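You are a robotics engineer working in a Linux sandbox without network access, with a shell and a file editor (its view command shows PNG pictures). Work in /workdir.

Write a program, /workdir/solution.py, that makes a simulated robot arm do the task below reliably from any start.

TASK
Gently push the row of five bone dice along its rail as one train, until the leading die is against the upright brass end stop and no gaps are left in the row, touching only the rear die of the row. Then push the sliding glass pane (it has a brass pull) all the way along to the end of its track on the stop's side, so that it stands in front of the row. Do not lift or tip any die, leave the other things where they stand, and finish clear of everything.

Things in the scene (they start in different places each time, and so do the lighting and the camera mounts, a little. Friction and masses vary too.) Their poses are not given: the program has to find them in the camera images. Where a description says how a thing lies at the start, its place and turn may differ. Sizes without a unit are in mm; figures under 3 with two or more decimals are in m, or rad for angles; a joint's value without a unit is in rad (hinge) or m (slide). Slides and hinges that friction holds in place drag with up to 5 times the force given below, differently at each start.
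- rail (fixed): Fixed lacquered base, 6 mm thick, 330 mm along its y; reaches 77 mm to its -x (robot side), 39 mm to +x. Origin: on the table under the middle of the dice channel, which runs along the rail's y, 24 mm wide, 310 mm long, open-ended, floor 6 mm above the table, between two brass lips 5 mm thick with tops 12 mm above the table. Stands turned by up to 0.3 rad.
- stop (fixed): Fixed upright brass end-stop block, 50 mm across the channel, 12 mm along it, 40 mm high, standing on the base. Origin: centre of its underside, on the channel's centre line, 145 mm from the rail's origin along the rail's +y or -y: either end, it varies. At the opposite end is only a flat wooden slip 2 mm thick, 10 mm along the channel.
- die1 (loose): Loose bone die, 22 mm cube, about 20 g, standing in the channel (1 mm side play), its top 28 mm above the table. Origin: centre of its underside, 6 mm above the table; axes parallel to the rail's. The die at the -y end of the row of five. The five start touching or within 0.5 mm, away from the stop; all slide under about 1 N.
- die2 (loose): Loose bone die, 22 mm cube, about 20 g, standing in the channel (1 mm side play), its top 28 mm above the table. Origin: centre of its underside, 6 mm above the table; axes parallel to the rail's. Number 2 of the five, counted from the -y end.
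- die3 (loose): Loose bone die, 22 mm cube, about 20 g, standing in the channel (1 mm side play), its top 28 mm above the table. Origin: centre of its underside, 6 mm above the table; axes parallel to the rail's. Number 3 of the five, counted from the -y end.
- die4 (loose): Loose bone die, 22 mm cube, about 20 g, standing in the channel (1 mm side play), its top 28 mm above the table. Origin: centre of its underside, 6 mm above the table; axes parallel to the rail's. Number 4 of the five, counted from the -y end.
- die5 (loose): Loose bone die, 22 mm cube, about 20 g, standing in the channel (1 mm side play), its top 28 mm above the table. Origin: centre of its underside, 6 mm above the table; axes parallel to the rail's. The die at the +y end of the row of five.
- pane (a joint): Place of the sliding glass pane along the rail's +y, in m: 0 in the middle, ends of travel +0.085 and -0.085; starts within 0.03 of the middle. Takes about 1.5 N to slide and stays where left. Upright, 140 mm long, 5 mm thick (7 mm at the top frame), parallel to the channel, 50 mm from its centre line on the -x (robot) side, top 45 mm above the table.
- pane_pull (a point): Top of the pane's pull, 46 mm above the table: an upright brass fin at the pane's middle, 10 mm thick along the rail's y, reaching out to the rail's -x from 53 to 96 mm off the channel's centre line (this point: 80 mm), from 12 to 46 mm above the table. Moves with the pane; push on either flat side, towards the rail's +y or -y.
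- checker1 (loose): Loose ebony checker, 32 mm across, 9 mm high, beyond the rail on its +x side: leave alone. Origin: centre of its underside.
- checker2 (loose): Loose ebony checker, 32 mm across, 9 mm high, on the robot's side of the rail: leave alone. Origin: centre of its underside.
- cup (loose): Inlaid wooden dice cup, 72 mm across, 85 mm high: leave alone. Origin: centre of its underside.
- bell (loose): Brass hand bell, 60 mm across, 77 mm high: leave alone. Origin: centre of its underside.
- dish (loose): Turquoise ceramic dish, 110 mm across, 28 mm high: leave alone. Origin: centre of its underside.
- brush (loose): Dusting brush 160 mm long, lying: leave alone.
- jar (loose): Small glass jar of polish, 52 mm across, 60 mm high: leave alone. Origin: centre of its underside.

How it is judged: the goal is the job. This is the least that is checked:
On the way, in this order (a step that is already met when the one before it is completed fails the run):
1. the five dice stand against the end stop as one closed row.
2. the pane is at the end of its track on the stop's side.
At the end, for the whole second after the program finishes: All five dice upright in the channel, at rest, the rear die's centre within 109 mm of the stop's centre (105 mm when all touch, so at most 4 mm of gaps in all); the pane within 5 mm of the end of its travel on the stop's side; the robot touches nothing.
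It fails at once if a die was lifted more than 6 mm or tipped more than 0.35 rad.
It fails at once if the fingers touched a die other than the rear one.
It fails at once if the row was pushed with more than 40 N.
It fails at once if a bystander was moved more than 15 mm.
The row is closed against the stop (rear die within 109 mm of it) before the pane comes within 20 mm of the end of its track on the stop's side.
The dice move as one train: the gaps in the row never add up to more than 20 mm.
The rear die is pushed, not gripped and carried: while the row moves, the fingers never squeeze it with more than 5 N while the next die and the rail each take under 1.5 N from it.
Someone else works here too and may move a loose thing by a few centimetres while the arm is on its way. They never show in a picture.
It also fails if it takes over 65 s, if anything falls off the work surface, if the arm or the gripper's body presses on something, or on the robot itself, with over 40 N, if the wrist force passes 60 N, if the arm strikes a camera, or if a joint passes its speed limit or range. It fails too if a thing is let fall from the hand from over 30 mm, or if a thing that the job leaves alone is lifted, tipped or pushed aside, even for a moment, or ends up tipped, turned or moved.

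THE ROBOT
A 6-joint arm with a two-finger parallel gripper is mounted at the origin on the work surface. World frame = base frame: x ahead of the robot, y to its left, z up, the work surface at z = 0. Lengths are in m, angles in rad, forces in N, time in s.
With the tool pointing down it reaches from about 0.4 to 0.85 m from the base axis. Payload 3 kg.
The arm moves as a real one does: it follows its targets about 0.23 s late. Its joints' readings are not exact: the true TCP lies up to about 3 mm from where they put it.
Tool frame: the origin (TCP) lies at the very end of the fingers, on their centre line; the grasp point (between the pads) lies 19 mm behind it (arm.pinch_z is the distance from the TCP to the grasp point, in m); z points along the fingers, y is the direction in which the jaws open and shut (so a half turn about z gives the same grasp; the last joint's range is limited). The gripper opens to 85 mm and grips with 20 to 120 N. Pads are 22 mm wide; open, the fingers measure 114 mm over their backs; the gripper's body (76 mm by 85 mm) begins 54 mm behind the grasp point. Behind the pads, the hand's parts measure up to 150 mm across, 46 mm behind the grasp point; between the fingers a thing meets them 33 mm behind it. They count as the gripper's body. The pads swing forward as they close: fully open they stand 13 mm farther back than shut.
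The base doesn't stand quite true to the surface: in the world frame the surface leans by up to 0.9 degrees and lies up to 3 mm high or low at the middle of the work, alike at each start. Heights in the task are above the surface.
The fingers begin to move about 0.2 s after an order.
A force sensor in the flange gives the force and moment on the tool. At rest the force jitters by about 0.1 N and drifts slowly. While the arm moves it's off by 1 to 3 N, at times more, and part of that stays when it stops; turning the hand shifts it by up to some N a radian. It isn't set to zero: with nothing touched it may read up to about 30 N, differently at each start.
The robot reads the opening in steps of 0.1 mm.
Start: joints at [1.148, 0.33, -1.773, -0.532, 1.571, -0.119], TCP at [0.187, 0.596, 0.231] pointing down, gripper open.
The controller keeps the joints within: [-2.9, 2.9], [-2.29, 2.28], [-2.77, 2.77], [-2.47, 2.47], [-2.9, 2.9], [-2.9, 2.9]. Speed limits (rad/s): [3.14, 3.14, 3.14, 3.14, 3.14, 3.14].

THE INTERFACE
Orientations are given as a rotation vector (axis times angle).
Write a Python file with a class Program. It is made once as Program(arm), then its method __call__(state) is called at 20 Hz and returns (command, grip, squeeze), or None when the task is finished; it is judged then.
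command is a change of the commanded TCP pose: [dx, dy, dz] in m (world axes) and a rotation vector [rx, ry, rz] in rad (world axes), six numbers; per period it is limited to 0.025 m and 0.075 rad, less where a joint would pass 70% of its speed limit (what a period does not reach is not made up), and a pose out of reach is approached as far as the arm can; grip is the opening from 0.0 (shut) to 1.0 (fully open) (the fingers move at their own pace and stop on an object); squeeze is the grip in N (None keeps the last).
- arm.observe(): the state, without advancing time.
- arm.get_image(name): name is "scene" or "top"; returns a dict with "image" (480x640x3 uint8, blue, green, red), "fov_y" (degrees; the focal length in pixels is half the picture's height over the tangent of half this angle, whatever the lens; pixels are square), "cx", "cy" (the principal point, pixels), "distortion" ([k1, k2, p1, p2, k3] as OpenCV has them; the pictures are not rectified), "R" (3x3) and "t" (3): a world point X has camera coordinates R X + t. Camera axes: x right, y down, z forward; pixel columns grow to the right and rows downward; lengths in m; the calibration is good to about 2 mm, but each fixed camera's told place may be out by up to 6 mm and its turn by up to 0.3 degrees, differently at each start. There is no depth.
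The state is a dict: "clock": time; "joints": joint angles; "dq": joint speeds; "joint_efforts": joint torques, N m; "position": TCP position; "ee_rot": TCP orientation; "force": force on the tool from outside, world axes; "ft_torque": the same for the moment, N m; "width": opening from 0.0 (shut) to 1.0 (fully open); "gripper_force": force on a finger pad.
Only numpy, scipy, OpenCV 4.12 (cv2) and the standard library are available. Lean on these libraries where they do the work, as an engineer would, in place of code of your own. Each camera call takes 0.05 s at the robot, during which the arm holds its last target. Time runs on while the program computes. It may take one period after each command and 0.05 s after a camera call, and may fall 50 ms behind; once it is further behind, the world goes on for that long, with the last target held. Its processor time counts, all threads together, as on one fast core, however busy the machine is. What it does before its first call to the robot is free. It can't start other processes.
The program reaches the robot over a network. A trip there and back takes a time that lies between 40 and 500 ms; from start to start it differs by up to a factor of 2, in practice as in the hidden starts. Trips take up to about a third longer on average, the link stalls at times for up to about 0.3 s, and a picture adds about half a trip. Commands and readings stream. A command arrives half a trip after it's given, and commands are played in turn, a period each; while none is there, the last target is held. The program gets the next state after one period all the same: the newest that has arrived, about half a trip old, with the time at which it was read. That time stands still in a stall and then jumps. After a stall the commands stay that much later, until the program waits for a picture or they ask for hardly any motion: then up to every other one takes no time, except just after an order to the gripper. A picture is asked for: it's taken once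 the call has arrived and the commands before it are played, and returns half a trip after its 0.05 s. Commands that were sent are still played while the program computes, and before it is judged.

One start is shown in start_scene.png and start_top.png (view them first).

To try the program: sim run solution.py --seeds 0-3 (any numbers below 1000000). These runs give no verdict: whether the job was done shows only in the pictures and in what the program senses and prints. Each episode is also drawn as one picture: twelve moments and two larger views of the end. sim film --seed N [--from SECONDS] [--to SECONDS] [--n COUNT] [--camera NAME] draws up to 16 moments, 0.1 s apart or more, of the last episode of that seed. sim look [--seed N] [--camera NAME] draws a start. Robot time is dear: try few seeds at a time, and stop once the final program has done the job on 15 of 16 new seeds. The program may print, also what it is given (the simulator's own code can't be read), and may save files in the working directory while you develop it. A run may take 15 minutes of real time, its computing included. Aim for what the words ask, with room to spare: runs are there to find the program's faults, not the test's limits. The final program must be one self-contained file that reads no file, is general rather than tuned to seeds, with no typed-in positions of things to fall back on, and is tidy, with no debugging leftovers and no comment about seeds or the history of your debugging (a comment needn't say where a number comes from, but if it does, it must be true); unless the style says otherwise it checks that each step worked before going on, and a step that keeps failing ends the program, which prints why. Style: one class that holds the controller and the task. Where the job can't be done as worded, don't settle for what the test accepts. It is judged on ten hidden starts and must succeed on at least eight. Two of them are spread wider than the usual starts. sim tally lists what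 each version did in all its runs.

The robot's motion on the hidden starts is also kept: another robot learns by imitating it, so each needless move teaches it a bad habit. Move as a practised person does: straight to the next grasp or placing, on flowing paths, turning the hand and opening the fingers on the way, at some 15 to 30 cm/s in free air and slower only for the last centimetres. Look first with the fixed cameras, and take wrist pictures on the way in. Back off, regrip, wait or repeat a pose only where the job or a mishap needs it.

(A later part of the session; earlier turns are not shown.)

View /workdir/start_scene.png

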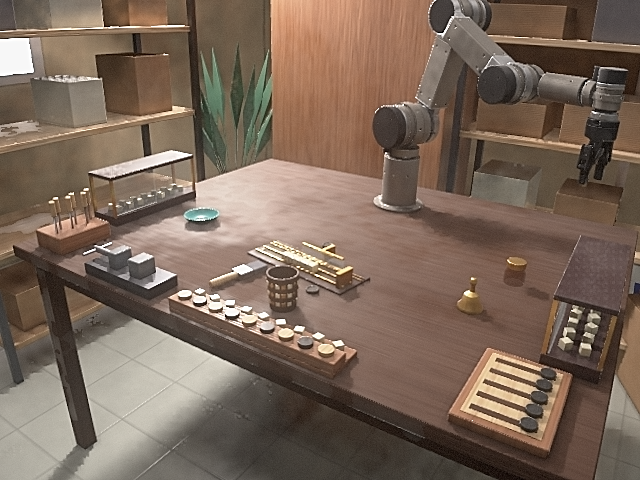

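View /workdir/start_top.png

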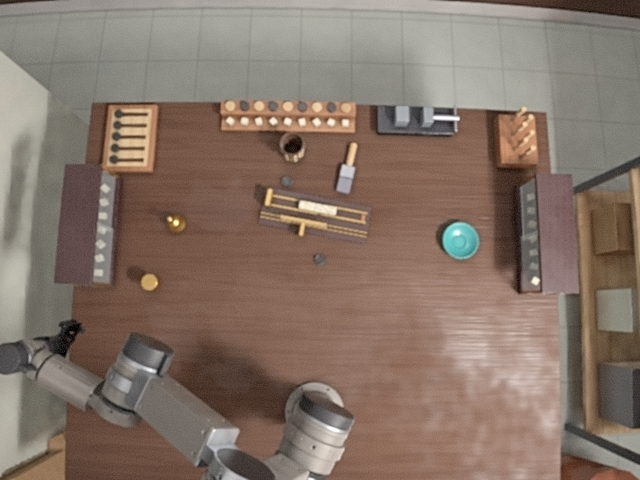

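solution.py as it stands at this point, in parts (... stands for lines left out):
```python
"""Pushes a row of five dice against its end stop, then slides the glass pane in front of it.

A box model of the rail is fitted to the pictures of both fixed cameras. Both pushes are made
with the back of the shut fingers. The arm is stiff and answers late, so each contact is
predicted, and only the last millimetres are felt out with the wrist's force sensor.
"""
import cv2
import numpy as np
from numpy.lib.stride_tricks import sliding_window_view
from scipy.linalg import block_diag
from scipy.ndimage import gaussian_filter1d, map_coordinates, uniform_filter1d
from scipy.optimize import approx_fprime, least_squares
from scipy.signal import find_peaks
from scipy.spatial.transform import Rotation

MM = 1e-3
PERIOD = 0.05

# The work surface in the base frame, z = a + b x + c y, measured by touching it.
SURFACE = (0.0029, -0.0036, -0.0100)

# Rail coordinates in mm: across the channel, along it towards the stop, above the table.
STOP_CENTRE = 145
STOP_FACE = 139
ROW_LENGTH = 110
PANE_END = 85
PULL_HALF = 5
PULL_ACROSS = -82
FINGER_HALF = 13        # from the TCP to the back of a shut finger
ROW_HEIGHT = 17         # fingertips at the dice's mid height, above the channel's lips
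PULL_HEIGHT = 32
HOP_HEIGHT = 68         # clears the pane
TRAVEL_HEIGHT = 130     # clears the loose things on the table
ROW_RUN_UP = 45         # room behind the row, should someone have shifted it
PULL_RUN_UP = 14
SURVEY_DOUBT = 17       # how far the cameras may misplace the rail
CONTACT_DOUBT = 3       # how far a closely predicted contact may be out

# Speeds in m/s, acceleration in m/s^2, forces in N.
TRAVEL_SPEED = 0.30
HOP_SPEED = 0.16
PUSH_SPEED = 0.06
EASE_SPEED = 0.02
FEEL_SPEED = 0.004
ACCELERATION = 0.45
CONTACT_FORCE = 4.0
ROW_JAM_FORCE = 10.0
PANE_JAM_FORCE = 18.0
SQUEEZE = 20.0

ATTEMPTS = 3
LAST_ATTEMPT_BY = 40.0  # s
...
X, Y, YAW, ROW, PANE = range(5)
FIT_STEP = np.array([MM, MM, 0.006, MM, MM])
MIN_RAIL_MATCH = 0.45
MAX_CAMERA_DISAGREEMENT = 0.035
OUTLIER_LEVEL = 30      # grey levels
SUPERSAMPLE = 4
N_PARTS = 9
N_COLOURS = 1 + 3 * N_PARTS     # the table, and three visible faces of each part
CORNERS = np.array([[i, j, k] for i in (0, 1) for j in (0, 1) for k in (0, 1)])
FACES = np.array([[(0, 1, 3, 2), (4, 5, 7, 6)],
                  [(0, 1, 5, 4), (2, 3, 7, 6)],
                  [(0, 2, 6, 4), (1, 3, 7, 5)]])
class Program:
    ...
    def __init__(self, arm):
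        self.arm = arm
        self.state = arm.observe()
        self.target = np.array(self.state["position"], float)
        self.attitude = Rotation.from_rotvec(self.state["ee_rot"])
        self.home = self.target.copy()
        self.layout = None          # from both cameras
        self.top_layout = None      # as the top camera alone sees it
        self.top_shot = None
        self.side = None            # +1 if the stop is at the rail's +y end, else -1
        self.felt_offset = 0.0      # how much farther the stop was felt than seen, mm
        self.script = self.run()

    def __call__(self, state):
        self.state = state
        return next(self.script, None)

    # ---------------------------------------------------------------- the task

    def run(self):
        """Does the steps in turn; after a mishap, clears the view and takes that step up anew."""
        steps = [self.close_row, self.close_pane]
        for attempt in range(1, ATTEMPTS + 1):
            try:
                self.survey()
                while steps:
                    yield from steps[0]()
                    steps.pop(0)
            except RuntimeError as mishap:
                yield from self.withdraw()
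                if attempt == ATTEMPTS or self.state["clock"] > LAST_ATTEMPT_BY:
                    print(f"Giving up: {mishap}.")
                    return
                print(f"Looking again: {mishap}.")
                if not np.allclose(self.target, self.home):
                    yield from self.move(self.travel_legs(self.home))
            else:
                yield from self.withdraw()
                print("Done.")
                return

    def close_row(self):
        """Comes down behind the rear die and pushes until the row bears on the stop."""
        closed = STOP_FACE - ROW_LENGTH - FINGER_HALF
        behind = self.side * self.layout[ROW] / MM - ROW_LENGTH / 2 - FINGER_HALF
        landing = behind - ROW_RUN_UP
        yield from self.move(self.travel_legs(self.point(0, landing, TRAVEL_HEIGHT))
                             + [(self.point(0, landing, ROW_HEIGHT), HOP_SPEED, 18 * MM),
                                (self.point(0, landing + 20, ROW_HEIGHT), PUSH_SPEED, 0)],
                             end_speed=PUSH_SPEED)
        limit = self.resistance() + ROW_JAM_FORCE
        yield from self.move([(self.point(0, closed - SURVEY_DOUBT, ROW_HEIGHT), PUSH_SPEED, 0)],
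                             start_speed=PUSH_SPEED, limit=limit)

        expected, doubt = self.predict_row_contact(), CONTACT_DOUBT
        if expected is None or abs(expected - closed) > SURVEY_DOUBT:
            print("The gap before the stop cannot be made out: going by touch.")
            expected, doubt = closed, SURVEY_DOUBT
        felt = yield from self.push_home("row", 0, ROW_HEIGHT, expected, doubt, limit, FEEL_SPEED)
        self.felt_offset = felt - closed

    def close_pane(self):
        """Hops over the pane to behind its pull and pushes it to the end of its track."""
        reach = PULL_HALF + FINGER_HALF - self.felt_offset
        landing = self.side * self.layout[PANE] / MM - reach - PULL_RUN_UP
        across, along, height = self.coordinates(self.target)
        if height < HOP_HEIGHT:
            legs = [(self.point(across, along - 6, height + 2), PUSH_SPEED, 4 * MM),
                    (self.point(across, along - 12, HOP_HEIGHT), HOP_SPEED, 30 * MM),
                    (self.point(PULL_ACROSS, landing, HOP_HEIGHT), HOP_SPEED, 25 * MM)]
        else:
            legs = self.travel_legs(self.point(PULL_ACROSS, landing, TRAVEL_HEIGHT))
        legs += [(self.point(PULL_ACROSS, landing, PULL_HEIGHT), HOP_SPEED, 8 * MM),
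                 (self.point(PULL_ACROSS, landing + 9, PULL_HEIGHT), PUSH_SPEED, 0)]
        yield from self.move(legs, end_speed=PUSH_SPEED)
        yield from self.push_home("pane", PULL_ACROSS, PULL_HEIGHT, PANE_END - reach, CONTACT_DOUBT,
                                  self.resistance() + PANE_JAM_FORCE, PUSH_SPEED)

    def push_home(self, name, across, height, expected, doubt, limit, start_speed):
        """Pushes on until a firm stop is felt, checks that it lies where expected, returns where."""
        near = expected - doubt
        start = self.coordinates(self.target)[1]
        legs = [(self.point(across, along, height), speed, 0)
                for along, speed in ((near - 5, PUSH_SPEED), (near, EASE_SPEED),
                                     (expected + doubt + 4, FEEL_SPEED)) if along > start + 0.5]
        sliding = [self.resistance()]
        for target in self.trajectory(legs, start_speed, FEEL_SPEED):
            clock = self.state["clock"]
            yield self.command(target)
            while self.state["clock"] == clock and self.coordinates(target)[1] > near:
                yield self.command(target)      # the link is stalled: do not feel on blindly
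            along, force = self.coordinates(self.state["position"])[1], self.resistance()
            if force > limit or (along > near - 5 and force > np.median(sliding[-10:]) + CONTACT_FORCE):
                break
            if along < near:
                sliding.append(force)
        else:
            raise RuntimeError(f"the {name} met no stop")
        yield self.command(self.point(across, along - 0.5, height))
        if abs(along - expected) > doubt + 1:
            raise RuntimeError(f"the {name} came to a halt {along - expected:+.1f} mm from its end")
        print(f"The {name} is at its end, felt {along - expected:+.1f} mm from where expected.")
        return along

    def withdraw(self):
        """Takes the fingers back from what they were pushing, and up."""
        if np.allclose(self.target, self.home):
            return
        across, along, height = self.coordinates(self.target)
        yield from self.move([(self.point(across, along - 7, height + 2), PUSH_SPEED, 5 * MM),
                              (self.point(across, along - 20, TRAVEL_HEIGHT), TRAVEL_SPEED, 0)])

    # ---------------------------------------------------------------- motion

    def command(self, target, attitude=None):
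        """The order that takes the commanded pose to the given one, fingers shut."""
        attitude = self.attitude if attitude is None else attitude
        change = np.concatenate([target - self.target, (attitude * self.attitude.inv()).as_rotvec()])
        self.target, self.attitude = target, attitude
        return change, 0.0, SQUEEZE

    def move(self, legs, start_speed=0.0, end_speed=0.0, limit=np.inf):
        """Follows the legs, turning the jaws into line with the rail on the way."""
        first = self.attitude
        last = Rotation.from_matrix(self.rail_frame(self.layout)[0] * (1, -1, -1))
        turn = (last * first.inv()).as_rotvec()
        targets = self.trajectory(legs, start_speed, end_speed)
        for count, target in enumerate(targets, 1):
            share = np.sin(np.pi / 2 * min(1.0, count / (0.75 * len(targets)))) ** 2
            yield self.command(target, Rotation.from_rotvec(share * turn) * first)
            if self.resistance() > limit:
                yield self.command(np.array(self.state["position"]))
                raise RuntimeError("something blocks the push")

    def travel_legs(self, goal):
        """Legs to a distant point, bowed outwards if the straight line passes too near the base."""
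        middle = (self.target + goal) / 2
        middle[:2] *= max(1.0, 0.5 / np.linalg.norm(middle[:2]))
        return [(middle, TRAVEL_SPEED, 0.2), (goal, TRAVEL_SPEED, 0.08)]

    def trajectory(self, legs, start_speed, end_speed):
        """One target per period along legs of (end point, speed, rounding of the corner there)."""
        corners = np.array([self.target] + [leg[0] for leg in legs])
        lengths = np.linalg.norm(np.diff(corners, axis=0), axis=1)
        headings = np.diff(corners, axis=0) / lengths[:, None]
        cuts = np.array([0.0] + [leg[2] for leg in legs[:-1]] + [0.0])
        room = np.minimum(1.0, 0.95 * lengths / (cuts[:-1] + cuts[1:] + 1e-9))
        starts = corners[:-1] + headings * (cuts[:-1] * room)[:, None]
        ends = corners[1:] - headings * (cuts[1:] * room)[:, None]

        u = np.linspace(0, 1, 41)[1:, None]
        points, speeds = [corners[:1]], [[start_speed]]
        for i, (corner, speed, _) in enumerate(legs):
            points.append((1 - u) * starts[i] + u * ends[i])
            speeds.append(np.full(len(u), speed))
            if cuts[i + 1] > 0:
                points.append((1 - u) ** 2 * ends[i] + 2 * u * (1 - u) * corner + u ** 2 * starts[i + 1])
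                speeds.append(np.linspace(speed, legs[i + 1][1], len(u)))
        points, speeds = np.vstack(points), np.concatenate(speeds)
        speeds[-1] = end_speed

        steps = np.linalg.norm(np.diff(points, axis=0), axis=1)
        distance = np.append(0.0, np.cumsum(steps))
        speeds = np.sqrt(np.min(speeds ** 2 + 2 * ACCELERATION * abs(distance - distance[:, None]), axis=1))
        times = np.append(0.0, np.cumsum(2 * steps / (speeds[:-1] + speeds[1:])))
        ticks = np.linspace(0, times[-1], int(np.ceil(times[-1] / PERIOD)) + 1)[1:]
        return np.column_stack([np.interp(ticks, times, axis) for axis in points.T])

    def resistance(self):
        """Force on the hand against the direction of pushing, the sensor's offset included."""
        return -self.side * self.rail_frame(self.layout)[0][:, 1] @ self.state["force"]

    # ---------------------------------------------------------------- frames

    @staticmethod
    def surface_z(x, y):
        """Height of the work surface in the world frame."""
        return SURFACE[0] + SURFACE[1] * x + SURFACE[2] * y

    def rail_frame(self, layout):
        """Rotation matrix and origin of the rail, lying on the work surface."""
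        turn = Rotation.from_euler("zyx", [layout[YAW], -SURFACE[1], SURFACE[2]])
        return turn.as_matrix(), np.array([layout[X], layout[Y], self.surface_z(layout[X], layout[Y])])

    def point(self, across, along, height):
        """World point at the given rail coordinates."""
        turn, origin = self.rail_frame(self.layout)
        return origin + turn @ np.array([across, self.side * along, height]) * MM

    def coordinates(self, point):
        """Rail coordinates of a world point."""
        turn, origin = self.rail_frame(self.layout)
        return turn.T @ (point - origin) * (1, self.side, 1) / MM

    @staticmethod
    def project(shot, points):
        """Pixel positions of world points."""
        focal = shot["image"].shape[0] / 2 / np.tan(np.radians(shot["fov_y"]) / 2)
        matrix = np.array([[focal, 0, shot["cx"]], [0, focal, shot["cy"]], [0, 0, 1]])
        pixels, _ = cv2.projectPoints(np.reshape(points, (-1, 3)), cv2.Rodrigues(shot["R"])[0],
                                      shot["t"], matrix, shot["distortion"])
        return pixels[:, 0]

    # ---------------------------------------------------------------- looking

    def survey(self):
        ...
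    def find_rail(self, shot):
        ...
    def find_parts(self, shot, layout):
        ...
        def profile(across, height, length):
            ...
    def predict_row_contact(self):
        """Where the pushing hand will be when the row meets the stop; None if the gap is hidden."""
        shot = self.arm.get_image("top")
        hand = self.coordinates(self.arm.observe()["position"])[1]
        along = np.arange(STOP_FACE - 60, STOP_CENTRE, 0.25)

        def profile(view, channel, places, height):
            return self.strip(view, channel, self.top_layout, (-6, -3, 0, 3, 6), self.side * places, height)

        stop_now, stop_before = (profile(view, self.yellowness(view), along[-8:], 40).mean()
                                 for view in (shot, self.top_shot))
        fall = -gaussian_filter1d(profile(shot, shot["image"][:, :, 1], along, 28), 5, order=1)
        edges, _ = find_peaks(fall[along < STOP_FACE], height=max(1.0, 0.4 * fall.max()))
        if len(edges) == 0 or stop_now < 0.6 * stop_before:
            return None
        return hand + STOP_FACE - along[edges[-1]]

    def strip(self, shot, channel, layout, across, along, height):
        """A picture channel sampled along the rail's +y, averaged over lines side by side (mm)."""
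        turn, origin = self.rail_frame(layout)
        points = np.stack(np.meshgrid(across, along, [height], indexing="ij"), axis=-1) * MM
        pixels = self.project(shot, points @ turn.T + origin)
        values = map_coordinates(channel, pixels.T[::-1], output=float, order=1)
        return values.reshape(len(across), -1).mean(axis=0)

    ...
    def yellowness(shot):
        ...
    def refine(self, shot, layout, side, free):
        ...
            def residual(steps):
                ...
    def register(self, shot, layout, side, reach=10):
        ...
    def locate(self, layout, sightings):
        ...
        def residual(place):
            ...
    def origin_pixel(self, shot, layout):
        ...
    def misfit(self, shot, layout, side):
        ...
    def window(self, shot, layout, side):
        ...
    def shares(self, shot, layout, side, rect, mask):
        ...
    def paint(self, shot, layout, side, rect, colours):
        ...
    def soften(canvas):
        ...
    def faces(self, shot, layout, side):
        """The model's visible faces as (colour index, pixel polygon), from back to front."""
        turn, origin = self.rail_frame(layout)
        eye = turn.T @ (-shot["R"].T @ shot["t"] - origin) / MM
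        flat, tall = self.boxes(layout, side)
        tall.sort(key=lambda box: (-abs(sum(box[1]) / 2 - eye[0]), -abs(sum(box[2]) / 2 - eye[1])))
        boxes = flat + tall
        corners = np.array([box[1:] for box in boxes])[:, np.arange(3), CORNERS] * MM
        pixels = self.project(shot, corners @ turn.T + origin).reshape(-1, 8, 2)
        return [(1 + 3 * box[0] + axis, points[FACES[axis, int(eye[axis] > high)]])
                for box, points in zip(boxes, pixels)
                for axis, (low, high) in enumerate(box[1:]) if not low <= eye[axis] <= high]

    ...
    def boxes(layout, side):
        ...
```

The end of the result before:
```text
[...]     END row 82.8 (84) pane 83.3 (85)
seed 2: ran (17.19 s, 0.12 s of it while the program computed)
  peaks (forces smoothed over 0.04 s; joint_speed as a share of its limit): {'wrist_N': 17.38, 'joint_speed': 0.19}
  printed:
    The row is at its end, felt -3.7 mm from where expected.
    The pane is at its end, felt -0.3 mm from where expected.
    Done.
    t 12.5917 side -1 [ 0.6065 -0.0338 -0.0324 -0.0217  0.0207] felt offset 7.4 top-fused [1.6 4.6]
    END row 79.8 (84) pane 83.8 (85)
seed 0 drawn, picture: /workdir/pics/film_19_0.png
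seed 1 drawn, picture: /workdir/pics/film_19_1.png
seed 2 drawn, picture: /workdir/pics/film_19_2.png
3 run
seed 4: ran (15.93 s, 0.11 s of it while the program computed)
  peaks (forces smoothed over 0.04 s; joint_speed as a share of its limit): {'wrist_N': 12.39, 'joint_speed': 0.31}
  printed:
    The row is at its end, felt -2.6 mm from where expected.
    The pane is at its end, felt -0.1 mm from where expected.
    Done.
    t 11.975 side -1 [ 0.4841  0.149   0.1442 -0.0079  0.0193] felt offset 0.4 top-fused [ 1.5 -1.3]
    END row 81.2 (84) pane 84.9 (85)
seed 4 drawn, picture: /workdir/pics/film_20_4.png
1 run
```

```bash
cd /workdir; cat > an.py <<'E'
import pickle,glob,numpy as np,cv2,sys
from solution import *
np.set_printoptions(precision=1,suppress=True,linewidth=200)
rows=[]
for f in sorted(glob.glob('data/r_*.pkl')):
    D=pickle.load(open(f,'rb'));P=Program.__new__(Program);P.layout=D['t'];P.side=D['side']
    x,y=np.meshgrid(np.arange(35,-65,-1/3),np.arange(-10,170,1/3),indexing='ij')
    T,o=P.rail_frame(D['t']);r=[]
    for k in(0,2,-2):
        sh=D['shots'][k];px=P.project(sh,np.stack([x,y*P.side,x*0+28],-1)*MM@T.T+o).reshape(*x.shape,2).astype(np.float32)
        im=cv2.remap(sh['image'],px,None,cv2.INTER_CUBIC)
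        for v in(29,139): cv2.line(im,((v+10)*3,0),((v+10)*3,85),(0,255,0))
        r.append(im)
    rows.append(np.hstack(r));print(f)
cv2.imwrite('a.png',np.vstack(rows[:5]))
L=D['log'];L[:,7:]-=L[0,7:];L[:,0]*=10
print(L[70::2])
E
python3 an.py
```

View /workdir/a.png

```text
data/r_0.4841.pkl
data/r_0.5201.pkl
data/r_0.5420.pkl
data/r_0.6065.pkl
[[ 39.8  -0.  -62.3  17.   -2.5 -86.6  30.5  -1.4  -0.1  -0.2]
 [ 40.8  -0.  -56.4  17.   -1.3 -80.3  24.1  -0.2  -0.7   0.2]
 [ 41.7  -0.  -50.5  17.   -0.7 -74.5  20.8  -2.7  -0.5   0.2]
 [ 42.7  -0.  -44.5  17.   -0.1 -68.4  19.3  -0.4  -0.7  -0.5]
 [ 43.8   0.  -38.6  17.    0.7 -61.8  18.8  -1.1  -0.7   0.3]
 [ 44.8   0.  -32.6  17.    1.4 -55.8  18.8  -1.2  -0.2   0.2]
 [ 45.8  -0.  -26.7  17.    2.  -49.7  19.   -1.2   0.3   0.6]
 [ 46.8  -0.  -20.7  17.    2.6 -43.7  19.2  -1.2  -1.    0.5]
 [ 47.8  -0.  -14.8  17.    2.  -37.8  18.7   0.1  -0.8  -0.7]
 [ 48.7   0.   -8.8  17.    1.3 -32.4  18.   -0.8  -0.1   1.3]
 [ 49.8  -0.   -3.3  17.    0.8 -26.1  17.6  -1.    0.    0.9]
 [ 50.8   0.   -1.   17.    0.3 -20.2  17.1  -0.2   0.3   1.3]
 [ 53.9   0.    1.6  17.   -0.2  -4.4  16.6  -0.8   0.4   1.7]
 [ 54.8   0.    7.4  17.   -0.2  -2.7  16.6  -0.8   0.4   1.4]
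 [ 55.8   0.   13.4  17.   -0.2  -1.7  16.6  -1.2   0.8   2. ]
 [ 56.9   0.   18.5  17.   -0.2   0.3  16.6   0.1   0.7   2. ]
 [ 57.9   0.   20.7  17.   -0.3   4.1  16.6  -0.5   0.7   1.1]
 [ 58.9  -0.   22.7  17.   -0.5   9.1  16.5  -0.1   0.2   1.4]
 [ 59.8  -0.   24.4  17.   -0.7  13.5  16.4  -1.1  -0.7  -0. ]
 [ 60.9   0.   24.8  17.   -0.9  17.5  16.4  -1.    0.2   0.1]
 [ 61.9  -0.   25.2  17.   -1.1  20.2  16.4  -1.1  -0.4   0.3]
 [ 62.9  -0.   25.6  17.   -1.2  22.1  16.4  -0.2  -1.    0. ]
 [ 63.9  -0.   25.9  17.   -1.2  23.2  16.3  -0.3   2.4   0. ]
 [ 64.9  -0.   22.9  17.   -1.2  23.4  16.3  -0.7   4.8   0.8]
 [ 65.9   0.   20.9  17.7  -1.2  23.6  16.3  -0.5   8.3   1.5]
 [ 66.9  -0.   16.6  22.   -1.2  23.7  16.3  -0.5   9.6   1.8]
 [ 67.9  -0.   15.2  32.5  -1.1  23.7  16.7  -0.5   8.8   0.4]
 [ 68.9  -0.6  13.   46.9  -0.6  23.9  17.9  -0.7   7.7   0.6]
 [ 69.9  -6.    7.7  60.3   0.1  23.7  21.4  -1.5  -0.8  -0.3]
 [ 70.8 -16.9  -0.6  67.1   0.5  22.4  27.9  -1.7  -1.3  -0.9]
 [ 71.8 -29.7  -9.4  68.    1.6  18.9  39.5  -1.9  -1.3  -0.4]
 [ 72.8 -42.5 -18.2  68.    0.3  14.8  52.7  -1.   -2.    0.7]
 [ 73.9 -55.3 -27.   68.   -7.2   8.   63.   -1.   -1.2  -0.4]
 [ 74.9 -68.1 -35.8  67.2 -18.3   0.2  66.7  -0.5  -1.2   0.9]
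 [ 75.9 -78.7 -43.   59.  -30.4  -8.1  67.9  -0.   -1.5   1. ]
 [ 76.9 -82.  -45.3  44.7 -42.4 -16.6  68.8  -1.2  -1.7  -0.6]
 [ 77.9 -82.  -43.1  33.8 -54.7 -25.3  68.4  -1.1  -0.7  -0.2]
 [ 78.9 -82.  -36.3  32.  -65.3 -33.   65.2  -1.6  -1.6  -0.6]
 [ 79.8 -82.  -30.3  32.  -70.6 -37.6  60.1  -1.3  -1.1   1.3]
 [ 80.9 -82.  -24.4  32.  -74.7 -39.2  49.9  -1.7  -0.9   0.9]
 [ 81.9 -82.  -18.5  32.  -77.  -39.4  43.   -0.6  -0.6  -0.1]
 [ 82.9 -82.  -12.5  32.  -79.1 -36.4  38.2  -1.2   0.   -0.2]
 [ 83.9 -82.   -6.6  32.  -80.3 -30.7  35.5  -0.7  -0.7  -0.2]
 [ 84.9 -82.   -0.7  32.  -80.3 -24.8  34.8  -4.4   3.9  12.7]
 [ 85.9 -82.    5.3  32.  -80.2 -18.8  34.7  -4.9   4.7  14. ]
 [ 86.9 -82.   11.2  32.  -80.2 -12.8  34.6  -5.    4.5  13.8]
 [ 87.9 -82.   17.2  32.  -80.2  -6.9  34.6  -4.5   4.1  15.7]
 [ 88.9 -82.   23.1  32.  -80.3  -0.9  34.5  -3.6   4.9  15.6]
 [ 89.9 -82.   29.   32.  -80.4   5.   34.5  -1.4   5.   17.3]
 [ 90.8 -82.   35.   32.  -80.7  10.4  34.4   3.4   5.   10.7]
 [ 91.9 -82.   40.9  32.  -81.   16.7  34.4   5.8   4.8   6.7]
 [ 92.9 -82.   46.8  32.  -81.6  22.5  33.8   3.3   4.6   4. ]
 [ 93.8 -82.   52.8  32.  -82.1  27.9  33.6   2.9   5.    3.1]
 [ 94.9 -82.   58.7  32.  -82.7  34.1  33.3   4.    4.5   2.6]
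 [ 95.9 -82.   64.2  32.  -83.4  39.9  33.    4.2   5.    2.6]
 [ 96.2 -82.   67.2  32.  -83.6  41.3  32.9   3.9   5.    2.7]
 [ 97.9 -82.   69.2  32.  -83.5  51.7  33.    0.5   4.6   1. ]
 [ 98.9 -82.   71.2  32.  -83.5  56.2  33.    0.6   4.4   0.1]
 [ 99.9 -82.   71.9  32.  -83.5  59.8  33.    0.6   4.7   1.7]
 [100.9 -82.   72.3  32.  -83.5  63.   33.    1.1   4.5   1. ]
 [101.9 -82.   72.7  32.  -83.6  65.6  33.    0.2   4.3   1.4]
 [102.9 -82.   73.1  32.  -83.6  67.7  33.    0.2   4.4   1.2]
 [103.9 -82.   73.5  32.  -83.6  69.1  33.   -0.2   4.8   2. ]
 [104.8 -82.   73.9  32.  -83.6  69.9  33.   -0.2   4.4   1.2]
 [105.8 -82.   74.3  32.  -83.6  70.5  33.    0.2   4.    1.6]
 [106.9 -82.   74.7  32.  -83.6  71.   33.    0.7   5.    2.2]
 [107.9 -82.   75.1  32.  -83.6  71.5  33.    0.1   4.6   1.9]
 [108.9 -82.   75.5  32.  -83.6  71.9  33.    0.2   4.2   1.9]
 [109.9 -82.   75.9  32.  -83.6  72.3  33.    0.6   3.9   1.7]
 [110.9 -82.   76.2  32.  -83.6  72.7  33.    0.2   4.3   2. ]
 [111.8 -82.   76.6  32.  -83.6  73.   33.    0.2   4.4   2.1]
 [112.9 -82.   77.   32.  -83.6  73.5  33.   -0.1   4.8   2.7]
 [113.9 -82.   77.4  32.  -83.6  73.9  33.   -0.6   4.2   2.5]
 [114.8 -82.   77.8  32.  -83.6  74.1  32.9  -0.6   7.7   3.4]
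 [115.9 -82.   73.1  32.1 -83.6  74.2  32.9  -1.   10.9   4.1]
 [116.9 -82.   69.2  33.5 -83.5  74.2  32.9  -2.2  11.6   5.6]
 [117.9 -82.   65.7  40.6 -83.5  74.2  32.9  -2.8  14.    7.2]
 [118.9 -82.   64.   52.9 -83.5  74.2  32.9  -3.1  13.6   7.1]
 [119.9 -82.   61.8  69.2 -83.5  74.2  32.9  -3.2  13.6   7.4]
 [120.9 -82.   59.2  88.6 -84.   73.5  32.3  -1.9  -0.8  -1.5]
 [121.9 -82.   57.  105.  -84.2  71.1  35.8  -1.   -1.7  -0.5]
 [122.9 -82.   55.3 117.2 -83.3  68.1  45.6  -0.7  -1.3  -0.9]
 [123.9 -82.   54.2 125.4 -83.3  65.4  58.7  -1.1  -1.3  -0.8]
 [124.9 -82.   53.8 128.9 -84.5  62.5  73.7  -1.1  -2.1  -1.2]]
```

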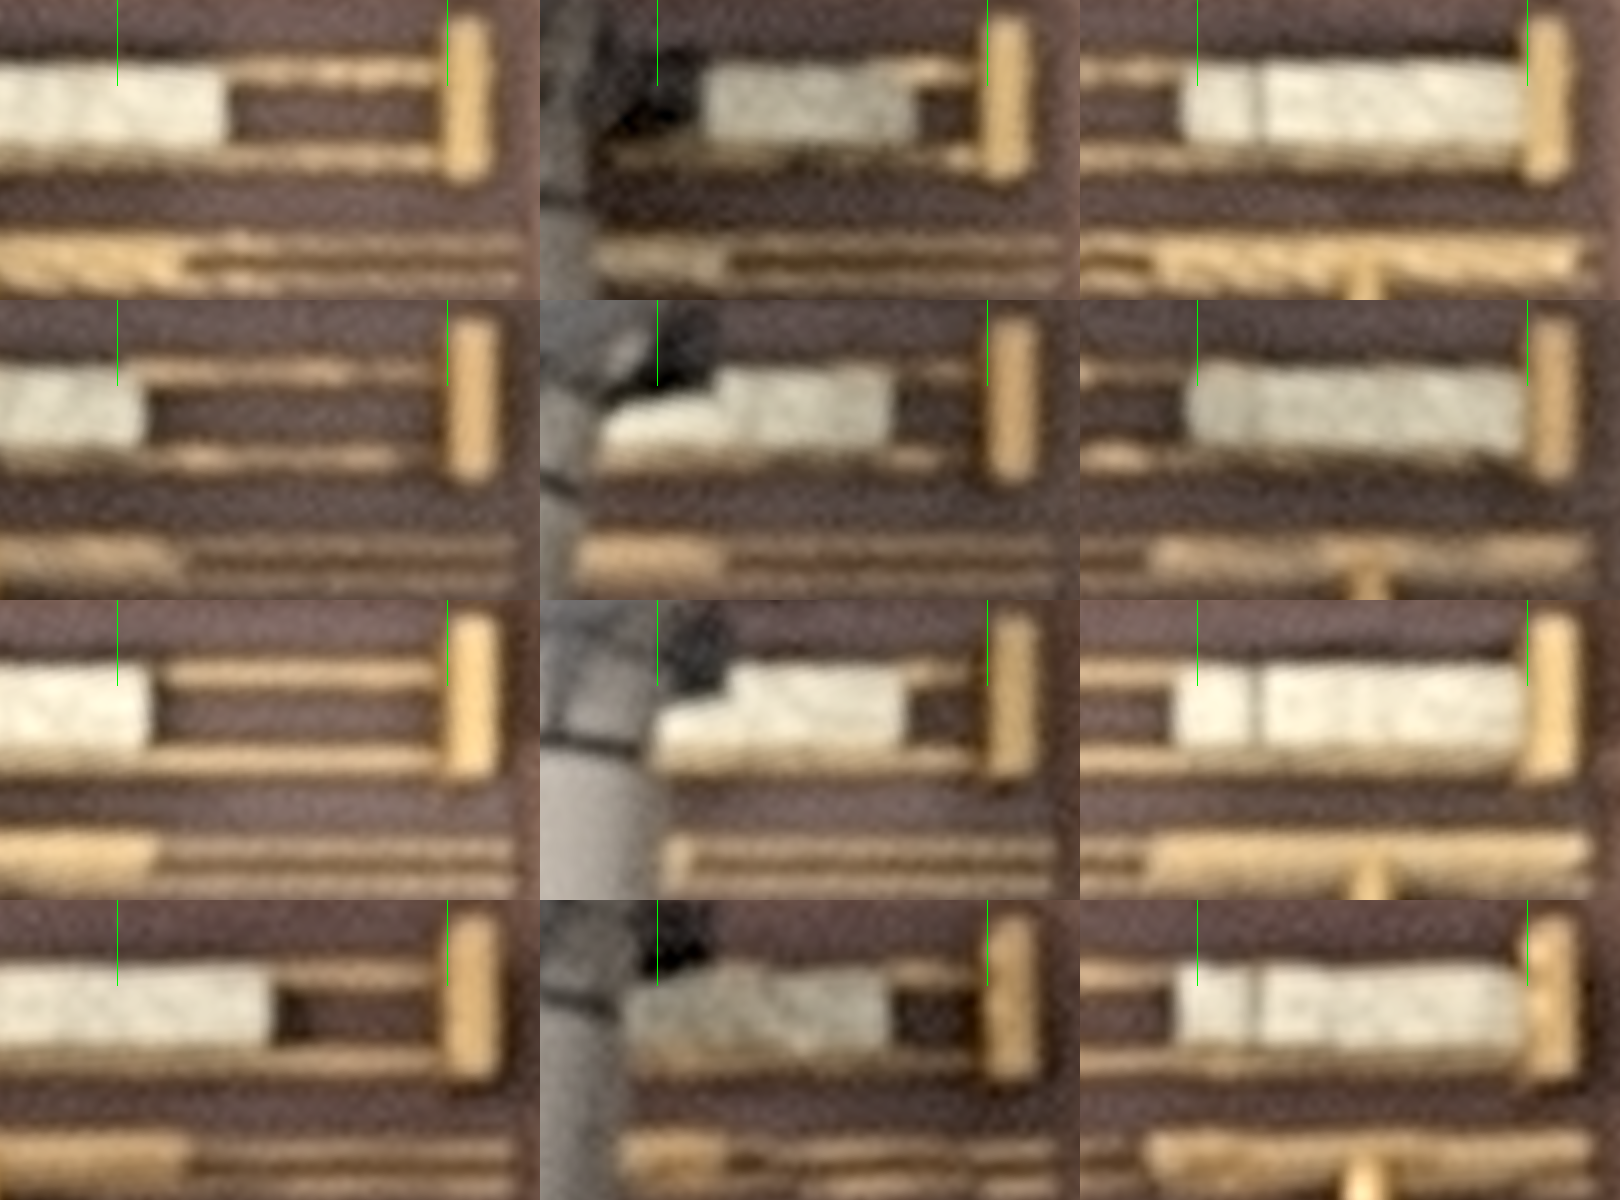

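```bash
cd /workdir; python3 - <<'E'
s=open('solution.py').read()
def rep(a,b):
    global s
    assert s.count(a)==1,a
    s=s.replace(a,b)
def span(a,b,new):
    global s
    i=s.index(a);j=s.index(b,i);s=s[:i]+new+s[j:]
rep("""with the back of the shut fingers. The arm is stiff and answers late, so each contact is
predicted,""","""with the flat side of the shut fingers. The arm is stiff and answers late, so each contact is
predicted,""")
rep("PULL_ACROSS = -82","PULL_ACROSS = -84")
rep("FINGER_HALF = 13        # from the TCP to the back of a shut finger","FINGER_HALF = 11        # from the TCP to the side of the pads")
rep("PULL_HEIGHT = 32","PULL_HEIGHT = 31")
rep("PULL_RUN_UP = 14","PULL_RUN_UP = 20\nDRAW_BACK = 18          # level retreat before rising, so that nothing is dragged up\nSIGHT_ROOM = 90         # between the hand's axis and a line of sight that is to stay open")
rep("SURVEY_DOUBT = 17 ","SURVEY_DOUBT = 16 ")
rep("may be out\n","may be out\nMAX_GAPS = 3            # seen in a row that counts as closed\n")
rep("HOP_SPEED = 0.16","HOP_SPEED = 0.15")
rep("FEEL_SPEED = 0.004","FEEL_SPEED = 0.0035")
rep("CONTACT_FORCE = 4.0","CONTACT_FORCE = 3.5")
rep("        self.script =","        self.row_closed = False\n        self.pane_closed = False\n        self.script =")
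span("    def run(self)","    # ---------------------------------------------------------------- motion",'''    def run(self):
        """Does the steps in turn; after a mishap, clears the view and takes up what is left."""
        for attempt in range(1, ATTEMPTS + 1):
            try:
                self.survey()
                if not self.row_closed:
                    yield from self.close_row()
                if not self.pane_closed:
                    yield from self.close_pane()
                yield from self.withdraw()
                self.inspect_row()
                print("Done.")
                return
            except RuntimeError as mishap:
                yield from self.withdraw()
                if attempt == ATTEMPTS or self.state["clock"] > LAST_ATTEMPT_BY:
                    print(f"Giving up: {mishap}.")
                    return
                print(f"Looking again: {mishap}.")
                if not np.allclose(self.target, self.home):
                    yield from self.move(self.travel_legs(self.home))

    def close_row(self):
        """Comes down behind the rear die and pushes until the row bears on the stop."""
        closed = STOP_FACE - ROW_LENGTH - FINGER_HALF
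        near, far = closed - SURVEY_DOUBT, closed + SURVEY_DOUBT
        behind = self.side * self.layout[ROW] / MM - ROW_LENGTH / 2 - FINGER_HALF
        landing = behind - ROW_RUN_UP
        yield from self.move(self.travel_legs(self.point(0, landing, TRAVEL_HEIGHT))
                             + [(self.point(0, landing, ROW_HEIGHT), HOP_SPEED, 18 * MM),
                                (self.point(0, landing + 20, ROW_HEIGHT), PUSH_SPEED, 0)],
                             end_speed=PUSH_SPEED)
        limit = self.resistance() + ROW_JAM_FORCE
        yield from self.move([(self.point(0, near - 4, ROW_HEIGHT), PUSH_SPEED, 0),
                              (self.point(0, near, ROW_HEIGHT), EASE_SPEED, 0)],
                             PUSH_SPEED, EASE_SPEED, limit)

        expected = self.predict_row_contact()
        if expected is not None and near < expected < far:
            near, far = expected - CONTACT_DOUBT, max(far, expected + CONTACT_DOUBT)
        else:
            print("The gap before the stop cannot be made out: going by touch.")
        felt = yield from self.push_home("row", 0, ROW_HEIGHT, near, far, limit, FEEL_SPEED)
        self.felt_offset = felt - closed
        self.row_closed = True

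    def close_pane(self):
        """Hops over the pane to behind its pull and pushes it to the end of its track."""
        reach = PULL_HALF + FINGER_HALF - self.felt_offset
        landing = self.side * self.layout[PANE] / MM - reach - PULL_RUN_UP
        if self.hand_is_down():
            legs = self.rising_legs() + [(self.point(PULL_ACROSS, landing, HOP_HEIGHT), HOP_SPEED, 25 * MM)]
        else:
            legs = self.travel_legs(self.point(PULL_ACROSS, landing, TRAVEL_HEIGHT))
        legs += [(self.point(PULL_ACROSS, landing, PULL_HEIGHT), 0.7 * HOP_SPEED, 8 * MM),
                 (self.point(PULL_ACROSS, landing + 9, PULL_HEIGHT), PUSH_SPEED, 0)]
        yield from self.move(legs, end_speed=PUSH_SPEED)
        closed = PANE_END - reach
        yield from self.push_home("pane", PULL_ACROSS, PULL_HEIGHT, closed - CONTACT_DOUBT,
                                  closed + CONTACT_DOUBT, self.resistance() + PANE_JAM_FORCE, PUSH_SPEED)
        self.pane_closed = True

    def push_home(self, name, across, height, near, far, limit, start_speed):
        """Pushes on until a firm stop is felt, which is due between near and far; returns where."""
        start = self.coordinates(self.target)[1]
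        legs = [(self.point(across, along, height), speed, 0)
                for along, speed in ((near - 5, PUSH_SPEED), (near, EASE_SPEED), (far + 4, FEEL_SPEED))
                if along > start + 0.5]
        sliding = [self.resistance()]
        for target in self.trajectory(legs, start_speed, FEEL_SPEED):
            clock = self.state["clock"]
            yield self.command(target)
            while self.state["clock"] == clock and self.coordinates(target)[1] > near:
                yield self.command(target)      # the link is stalled: do not feel on blindly
            along, force = self.coordinates(self.state["position"])[1], self.resistance()
            if force > limit or (along > near - 5 and force > np.median(sliding[-10:]) + CONTACT_FORCE):
                break
            if along < near:
                sliding.append(force)
        else:
            raise RuntimeError(f"the {name} met no stop")
        yield self.command(self.point(across, along - 0.5, height))
        if along < near - 1:
            raise RuntimeError(f"the {name} is stuck at least {near - along:.0f} mm before its end")
        print(f"The {name} is at its end, felt after {along - near:.1f} mm of slow approach.")
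        return along

    def withdraw(self):
        """Takes the hand up and out of the top camera's line of sight to the rear die."""
        if self.hand_is_down():
            rear = STOP_FACE - ROW_LENGTH
            camera = self.coordinates(self.camera_place(self.top_shot))[1]
            sight = max(rear, rear + 0.4 * (camera - rear))     # up to the height of the wrist
            clear = self.point(PULL_ACROSS, sight + SIGHT_ROOM, TRAVEL_HEIGHT)
            yield from self.move(self.rising_legs() + [(clear, TRAVEL_SPEED, 0)])

    def inspect_row(self):
        """Checks in a picture that the rear die has stayed where a closed row ends."""
        along = STOP_FACE - ROW_LENGTH + np.arange(-30, 15, 0.25)
        rise = self.brightening(self.arm.get_image("top"), along)
        gaps = STOP_FACE - ROW_LENGTH - along[np.argmax(rise)]
        if abs(gaps) > MAX_GAPS:
            self.row_closed = False
            raise RuntimeError(f"the row's rear end is seen {abs(gaps):.1f} mm out of place")
        print(f"The row measures {ROW_LENGTH + gaps:.1f} mm from the stop ({ROW_LENGTH} mm of dice).")

''')
rep("turning the jaws into line with the rail on the way","turning the side of the fingers to face along the rail on the way")
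rep("Rotation.from_matrix(self.rail_frame(self.layout)[0] * (1, -1, -1))","Rotation.from_matrix(self.rail_frame(self.layout)[0] @ HAND_IN_RAIL)")
rep("# Speeds in m/s","# The tool's axes in the rail's: pointing down, the jaws opening across the channel.\nHAND_IN_RAIL = np.array([[0, 1, 0], [1, 0, 0], [0, 0, -1]])\n\n# Speeds in m/s")
rep("    def trajectory(",'''    def rising_legs(self):
        """Legs that take the fingers back from what they were pushing, and then up."""
        across, along, height = self.coordinates(self.target)
        return [(self.point(across, along - DRAW_BACK, height), PUSH_SPEED, 7 * MM),
                (self.point(across, along - DRAW_BACK, HOP_HEIGHT), HOP_SPEED, 25 * MM)]

    def hand_is_down(self):
        """Whether the fingers are at pushing height."""
        return self.target[2] < HOP_HEIGHT * MM

    def trajectory(''')
span("        along = np.arange(STOP_FACE - 60","        edges, _ =",'''        stop_now, stop_before = (self.strip(view, self.yellowness(view), self.top_layout, CHANNEL_LINES,
                                            [self.side * STOP_CENTRE], 40)[0]
                                 for view in (shot, self.top_shot))
        along = np.arange(STOP_FACE - 60, STOP_CENTRE, 0.25)
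        fall = -self.brightening(shot, along)
''')
rep('''        hand = self.coordinates(self.arm.observe()["position"])[1]
''','''        states = (self.state, self.arm.observe())
        hand = np.interp(states[1]["clock"] - PICTURE_AGE, [state["clock"] for state in states],
                         [self.coordinates(state["position"])[1] for state in states])
''')
rep("PERIOD = 0.05\n","PERIOD = 0.05\nPICTURE_AGE = 0.05      # how much older a picture is than the state that comes with it, s\n")
rep("MAX_GAPS = 3 ","CHANNEL_LINES = (-6, -3, 0, 3, 6)\nMAX_GAPS = 3 ")
rep("    def strip(",'''    def brightening(self, shot, along):
        """Rise in brightness per mm towards the stop, at evenly spaced places on the dice's tops."""
        step = along[1] - along[0]
        green = self.strip(shot, shot["image"][:, :, 1], self.top_layout, CHANNEL_LINES, self.side * along, 28)
        return gaussian_filter1d(green, 1.5 / step, order=1) / step

    def strip(''')
rep("height=max(1.0, 0.4","height=max(4.0, 0.4")
rep('''turn.T @ (-shot["R"].T @ shot["t"] - origin)''',"turn.T @ (self.camera_place(shot) - origin)")
rep('''    @staticmethod
    def project(''','''    @staticmethod
    def camera_place(shot):
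        """World position of the camera."""
        return -shot["R"].T @ shot["t"]

    @staticmethod
    def project(''')
open('solution.py','w').write(s)
a=open('an.py').read()
a=a[:a.index("L=D['log']")].replace(";print(f)","""
    L=D['log'];lo=(L[:,6]<27);pa=(L[:,4]<-70)&(L[:,6]<45)
    print(f,'row F',*[np.array(g(L[m,7:]-L[m,7:][0],axis=0)) for m in(lo,pa) for g in(np.min,np.max)],'zmin %.1f'%L[:,6].min(),'x at pane top %.1f'%L[(L[:,6]<48)&(L[:,4]<-50),4].max(), '%.1f'%L[(L[:,6]<48)&(L[:,4]>-50),4].min())""").replace("(0,2,-2)","(2,3,-2)")
open('an.py','w').write(a)
E
mkdir -p old; mv data/r_* old; cat solution.py devtail.py > dev.py; sim run dev.py --seeds 0; sim run dev.py --seeds 2;  sim run dev.py --seeds 6-7; sim run dev.py --seeds 10; python3 an.py
```

View /workdir/a.png

```text
seed 0: ran (54.09 s, 0.12 s of it while the program computed)
  peaks (forces smoothed over 0.04 s; joint_speed as a share of its limit): {'wrist_N': 12.04, 'joint_speed': 0.22}
  printed:
    The row is at its end, felt after 4.3 mm of slow approach.
    The pane is at its end, felt after 3.0 mm of slow approach.
    Looking again: the row's rear end is seen 3.8 mm out of place.
    The gap before the stop cannot be made out: going by touch.
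    The row is at its end, felt after 19.6 mm of slow approach.
    Looking again: the row's rear end is seen 3.2 mm out of place.
    The gap before the stop cannot be made out: going by touch.
    The row is at its end, felt after 19.6 mm of slow approach.
    Giving up: the row's rear end is seen 3.8 mm out of place.
    t 48.8417 side -1 [ 0.542  -0.1391 -0.2924 -0.0832 -0.0841] felt offset 3.6 top-fused [ 5.2 -0.6]
    END row 83.0 (84) pane 84.5 (85)
seed 0 drawn, picture: /workdir/pics/film_21_0.png
1 run
seed 2: ran (53.43 s, 0.12 s of it while the program computed)
  peaks (forces smoothed over 0.04 s; joint_speed as a share of its limit): {'wrist_N': 18.96, 'joint_speed': 0.23}
  printed:
    The row is at its end, felt after 4.8 mm of slow approach.
    The pane is at its end, felt after 2.8 mm of slow approach.
    Looking again: the row's rear end is seen 3.8 mm out of place.
    The row is at its end, felt after 18.8 mm of slow approach.
    Looking again: the row's rear end is seen 4.0 mm out of place.
    The gap before the stop cannot be made out: going by touch.
    The row is at its end, felt after 23.5 mm of slow approach.
    Giving up: the row's rear end is seen 4.0 mm out of place.
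    t 48.5 side -1 [ 0.6065 -0.0338 -0.0324 -0.0814 -0.0836] felt offset 7.5 top-fused [1.6 4.9]
    END row 81.6 (84) pane 83.9 (85)
seed 2 drawn, picture: /workdir/pics/film_22_2.png
1 run
seed 6: ran (18.91 s, 0.12 s of it while the program computed)
  peaks (forces smoothed over 0.04 s; joint_speed as a share of its limit): {'wrist_N': 16.03, 'joint_speed': 0.26}
  printed:
    The row is at its end, felt after 5.4 mm of slow approach.
    The pane is at its end, felt after 3.6 mm of slow approach.
    The row measures 111.5 mm from the stop (110 mm of dice).
    Done.
    t 14.5833 side 1 [ 0.5817 -0.0307  0.097   0.0182  0.0226] felt offset 1.4 top-fused [-1.9  0.7]
    END row 82.7 (84) pane 85.3 (85)
seed 7: ran (18.69 s, 0.09 s of it while the program computed)
  peaks (forces smoothed over 0.04 s; joint_speed as a share of its limit): {'wrist_N': 16.2, 'joint_speed': 0.2}
  printed:
    The row is at its end, felt after 6.1 mm of slow approach.
    The pane is at its end, felt after 2.5 mm of slow approach.
    The row measures 111.0 mm from the stop (110 mm of dice).
    Done.
    t 14.0833 side -1 [ 0.5608  0.1189 -0.1611 -0.0128 -0.0033] felt offset 3.2 top-fused [3.2 1.8]
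    END row 84.4 (84) pane 86.3 (85)
seed 6 drawn, picture: /workdir/pics/film_24_6.png
seed 7 drawn, picture: /workdir/pics/film_24_7.png
2 run
seed 10: ran (20.55 s, 0.11 s of it while the program computed)
  peaks (forces smoothed over 0.04 s; joint_speed as a share of its limit): {'wrist_N': 18.73, 'joint_speed': 0.28}
  printed:
    The row is at its end, felt after 5.8 mm of slow approach.
    The pane is at its end, felt after 2.9 mm of slow approach.
    The row measures 112.2 mm from the stop (110 mm of dice).
    Done.
    t 15.9333 side 1 [ 0.5667 -0.1146  0.2254 -0.011  -0.0177] felt offset -4.0 top-fused [-0.7 -2.1]
    END row 81.7 (84) pane 85.8 (85)
seed 10 drawn, picture: /workdir/pics/film_25_10.png
1 run
data/r_0.5420.pkl row F [-1.7 -1.  -1.2] [ 0.8 12.8  2.7] [-2.6 -0.2 -1.9] [ 1.6 12.7  3.2] zmin 14.8 x at pane top -81.4 -3.0
data/r_0.5608.pkl row F [-1.6 -1.2  0. ] [0.6 7.7 2. ] [-2.5 -0.5 -5.5] [ 2.5 17.8  4.5] zmin 14.0 x at pane top -79.7 -2.3
data/r_0.5667.pkl row F [-1.  -0.8 -1.3] [0.9 8.  1.5] [ -1.3  -1.  -11.4] [ 4.8 14.3  1.1] zmin 14.0 x at pane top -81.2 -1.4
data/r_0.5817.pkl row F [-1.1 -1.9 -1.3] [0.8 6.7 0.8] [-2.2 -1.5 -2.1] [ 5.2 16.3  6. ] zmin 14.6 x at pane top -79.3 -2.1
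data/r_0.6065.pkl row F [-2.6 -1.5 -1.7] [0.4 8.9 2.1] [-5.7 -0.5 -1.9] [ 5.7 16.3  8.8] zmin 16.5 x at pane top -79.0 -2.9
```

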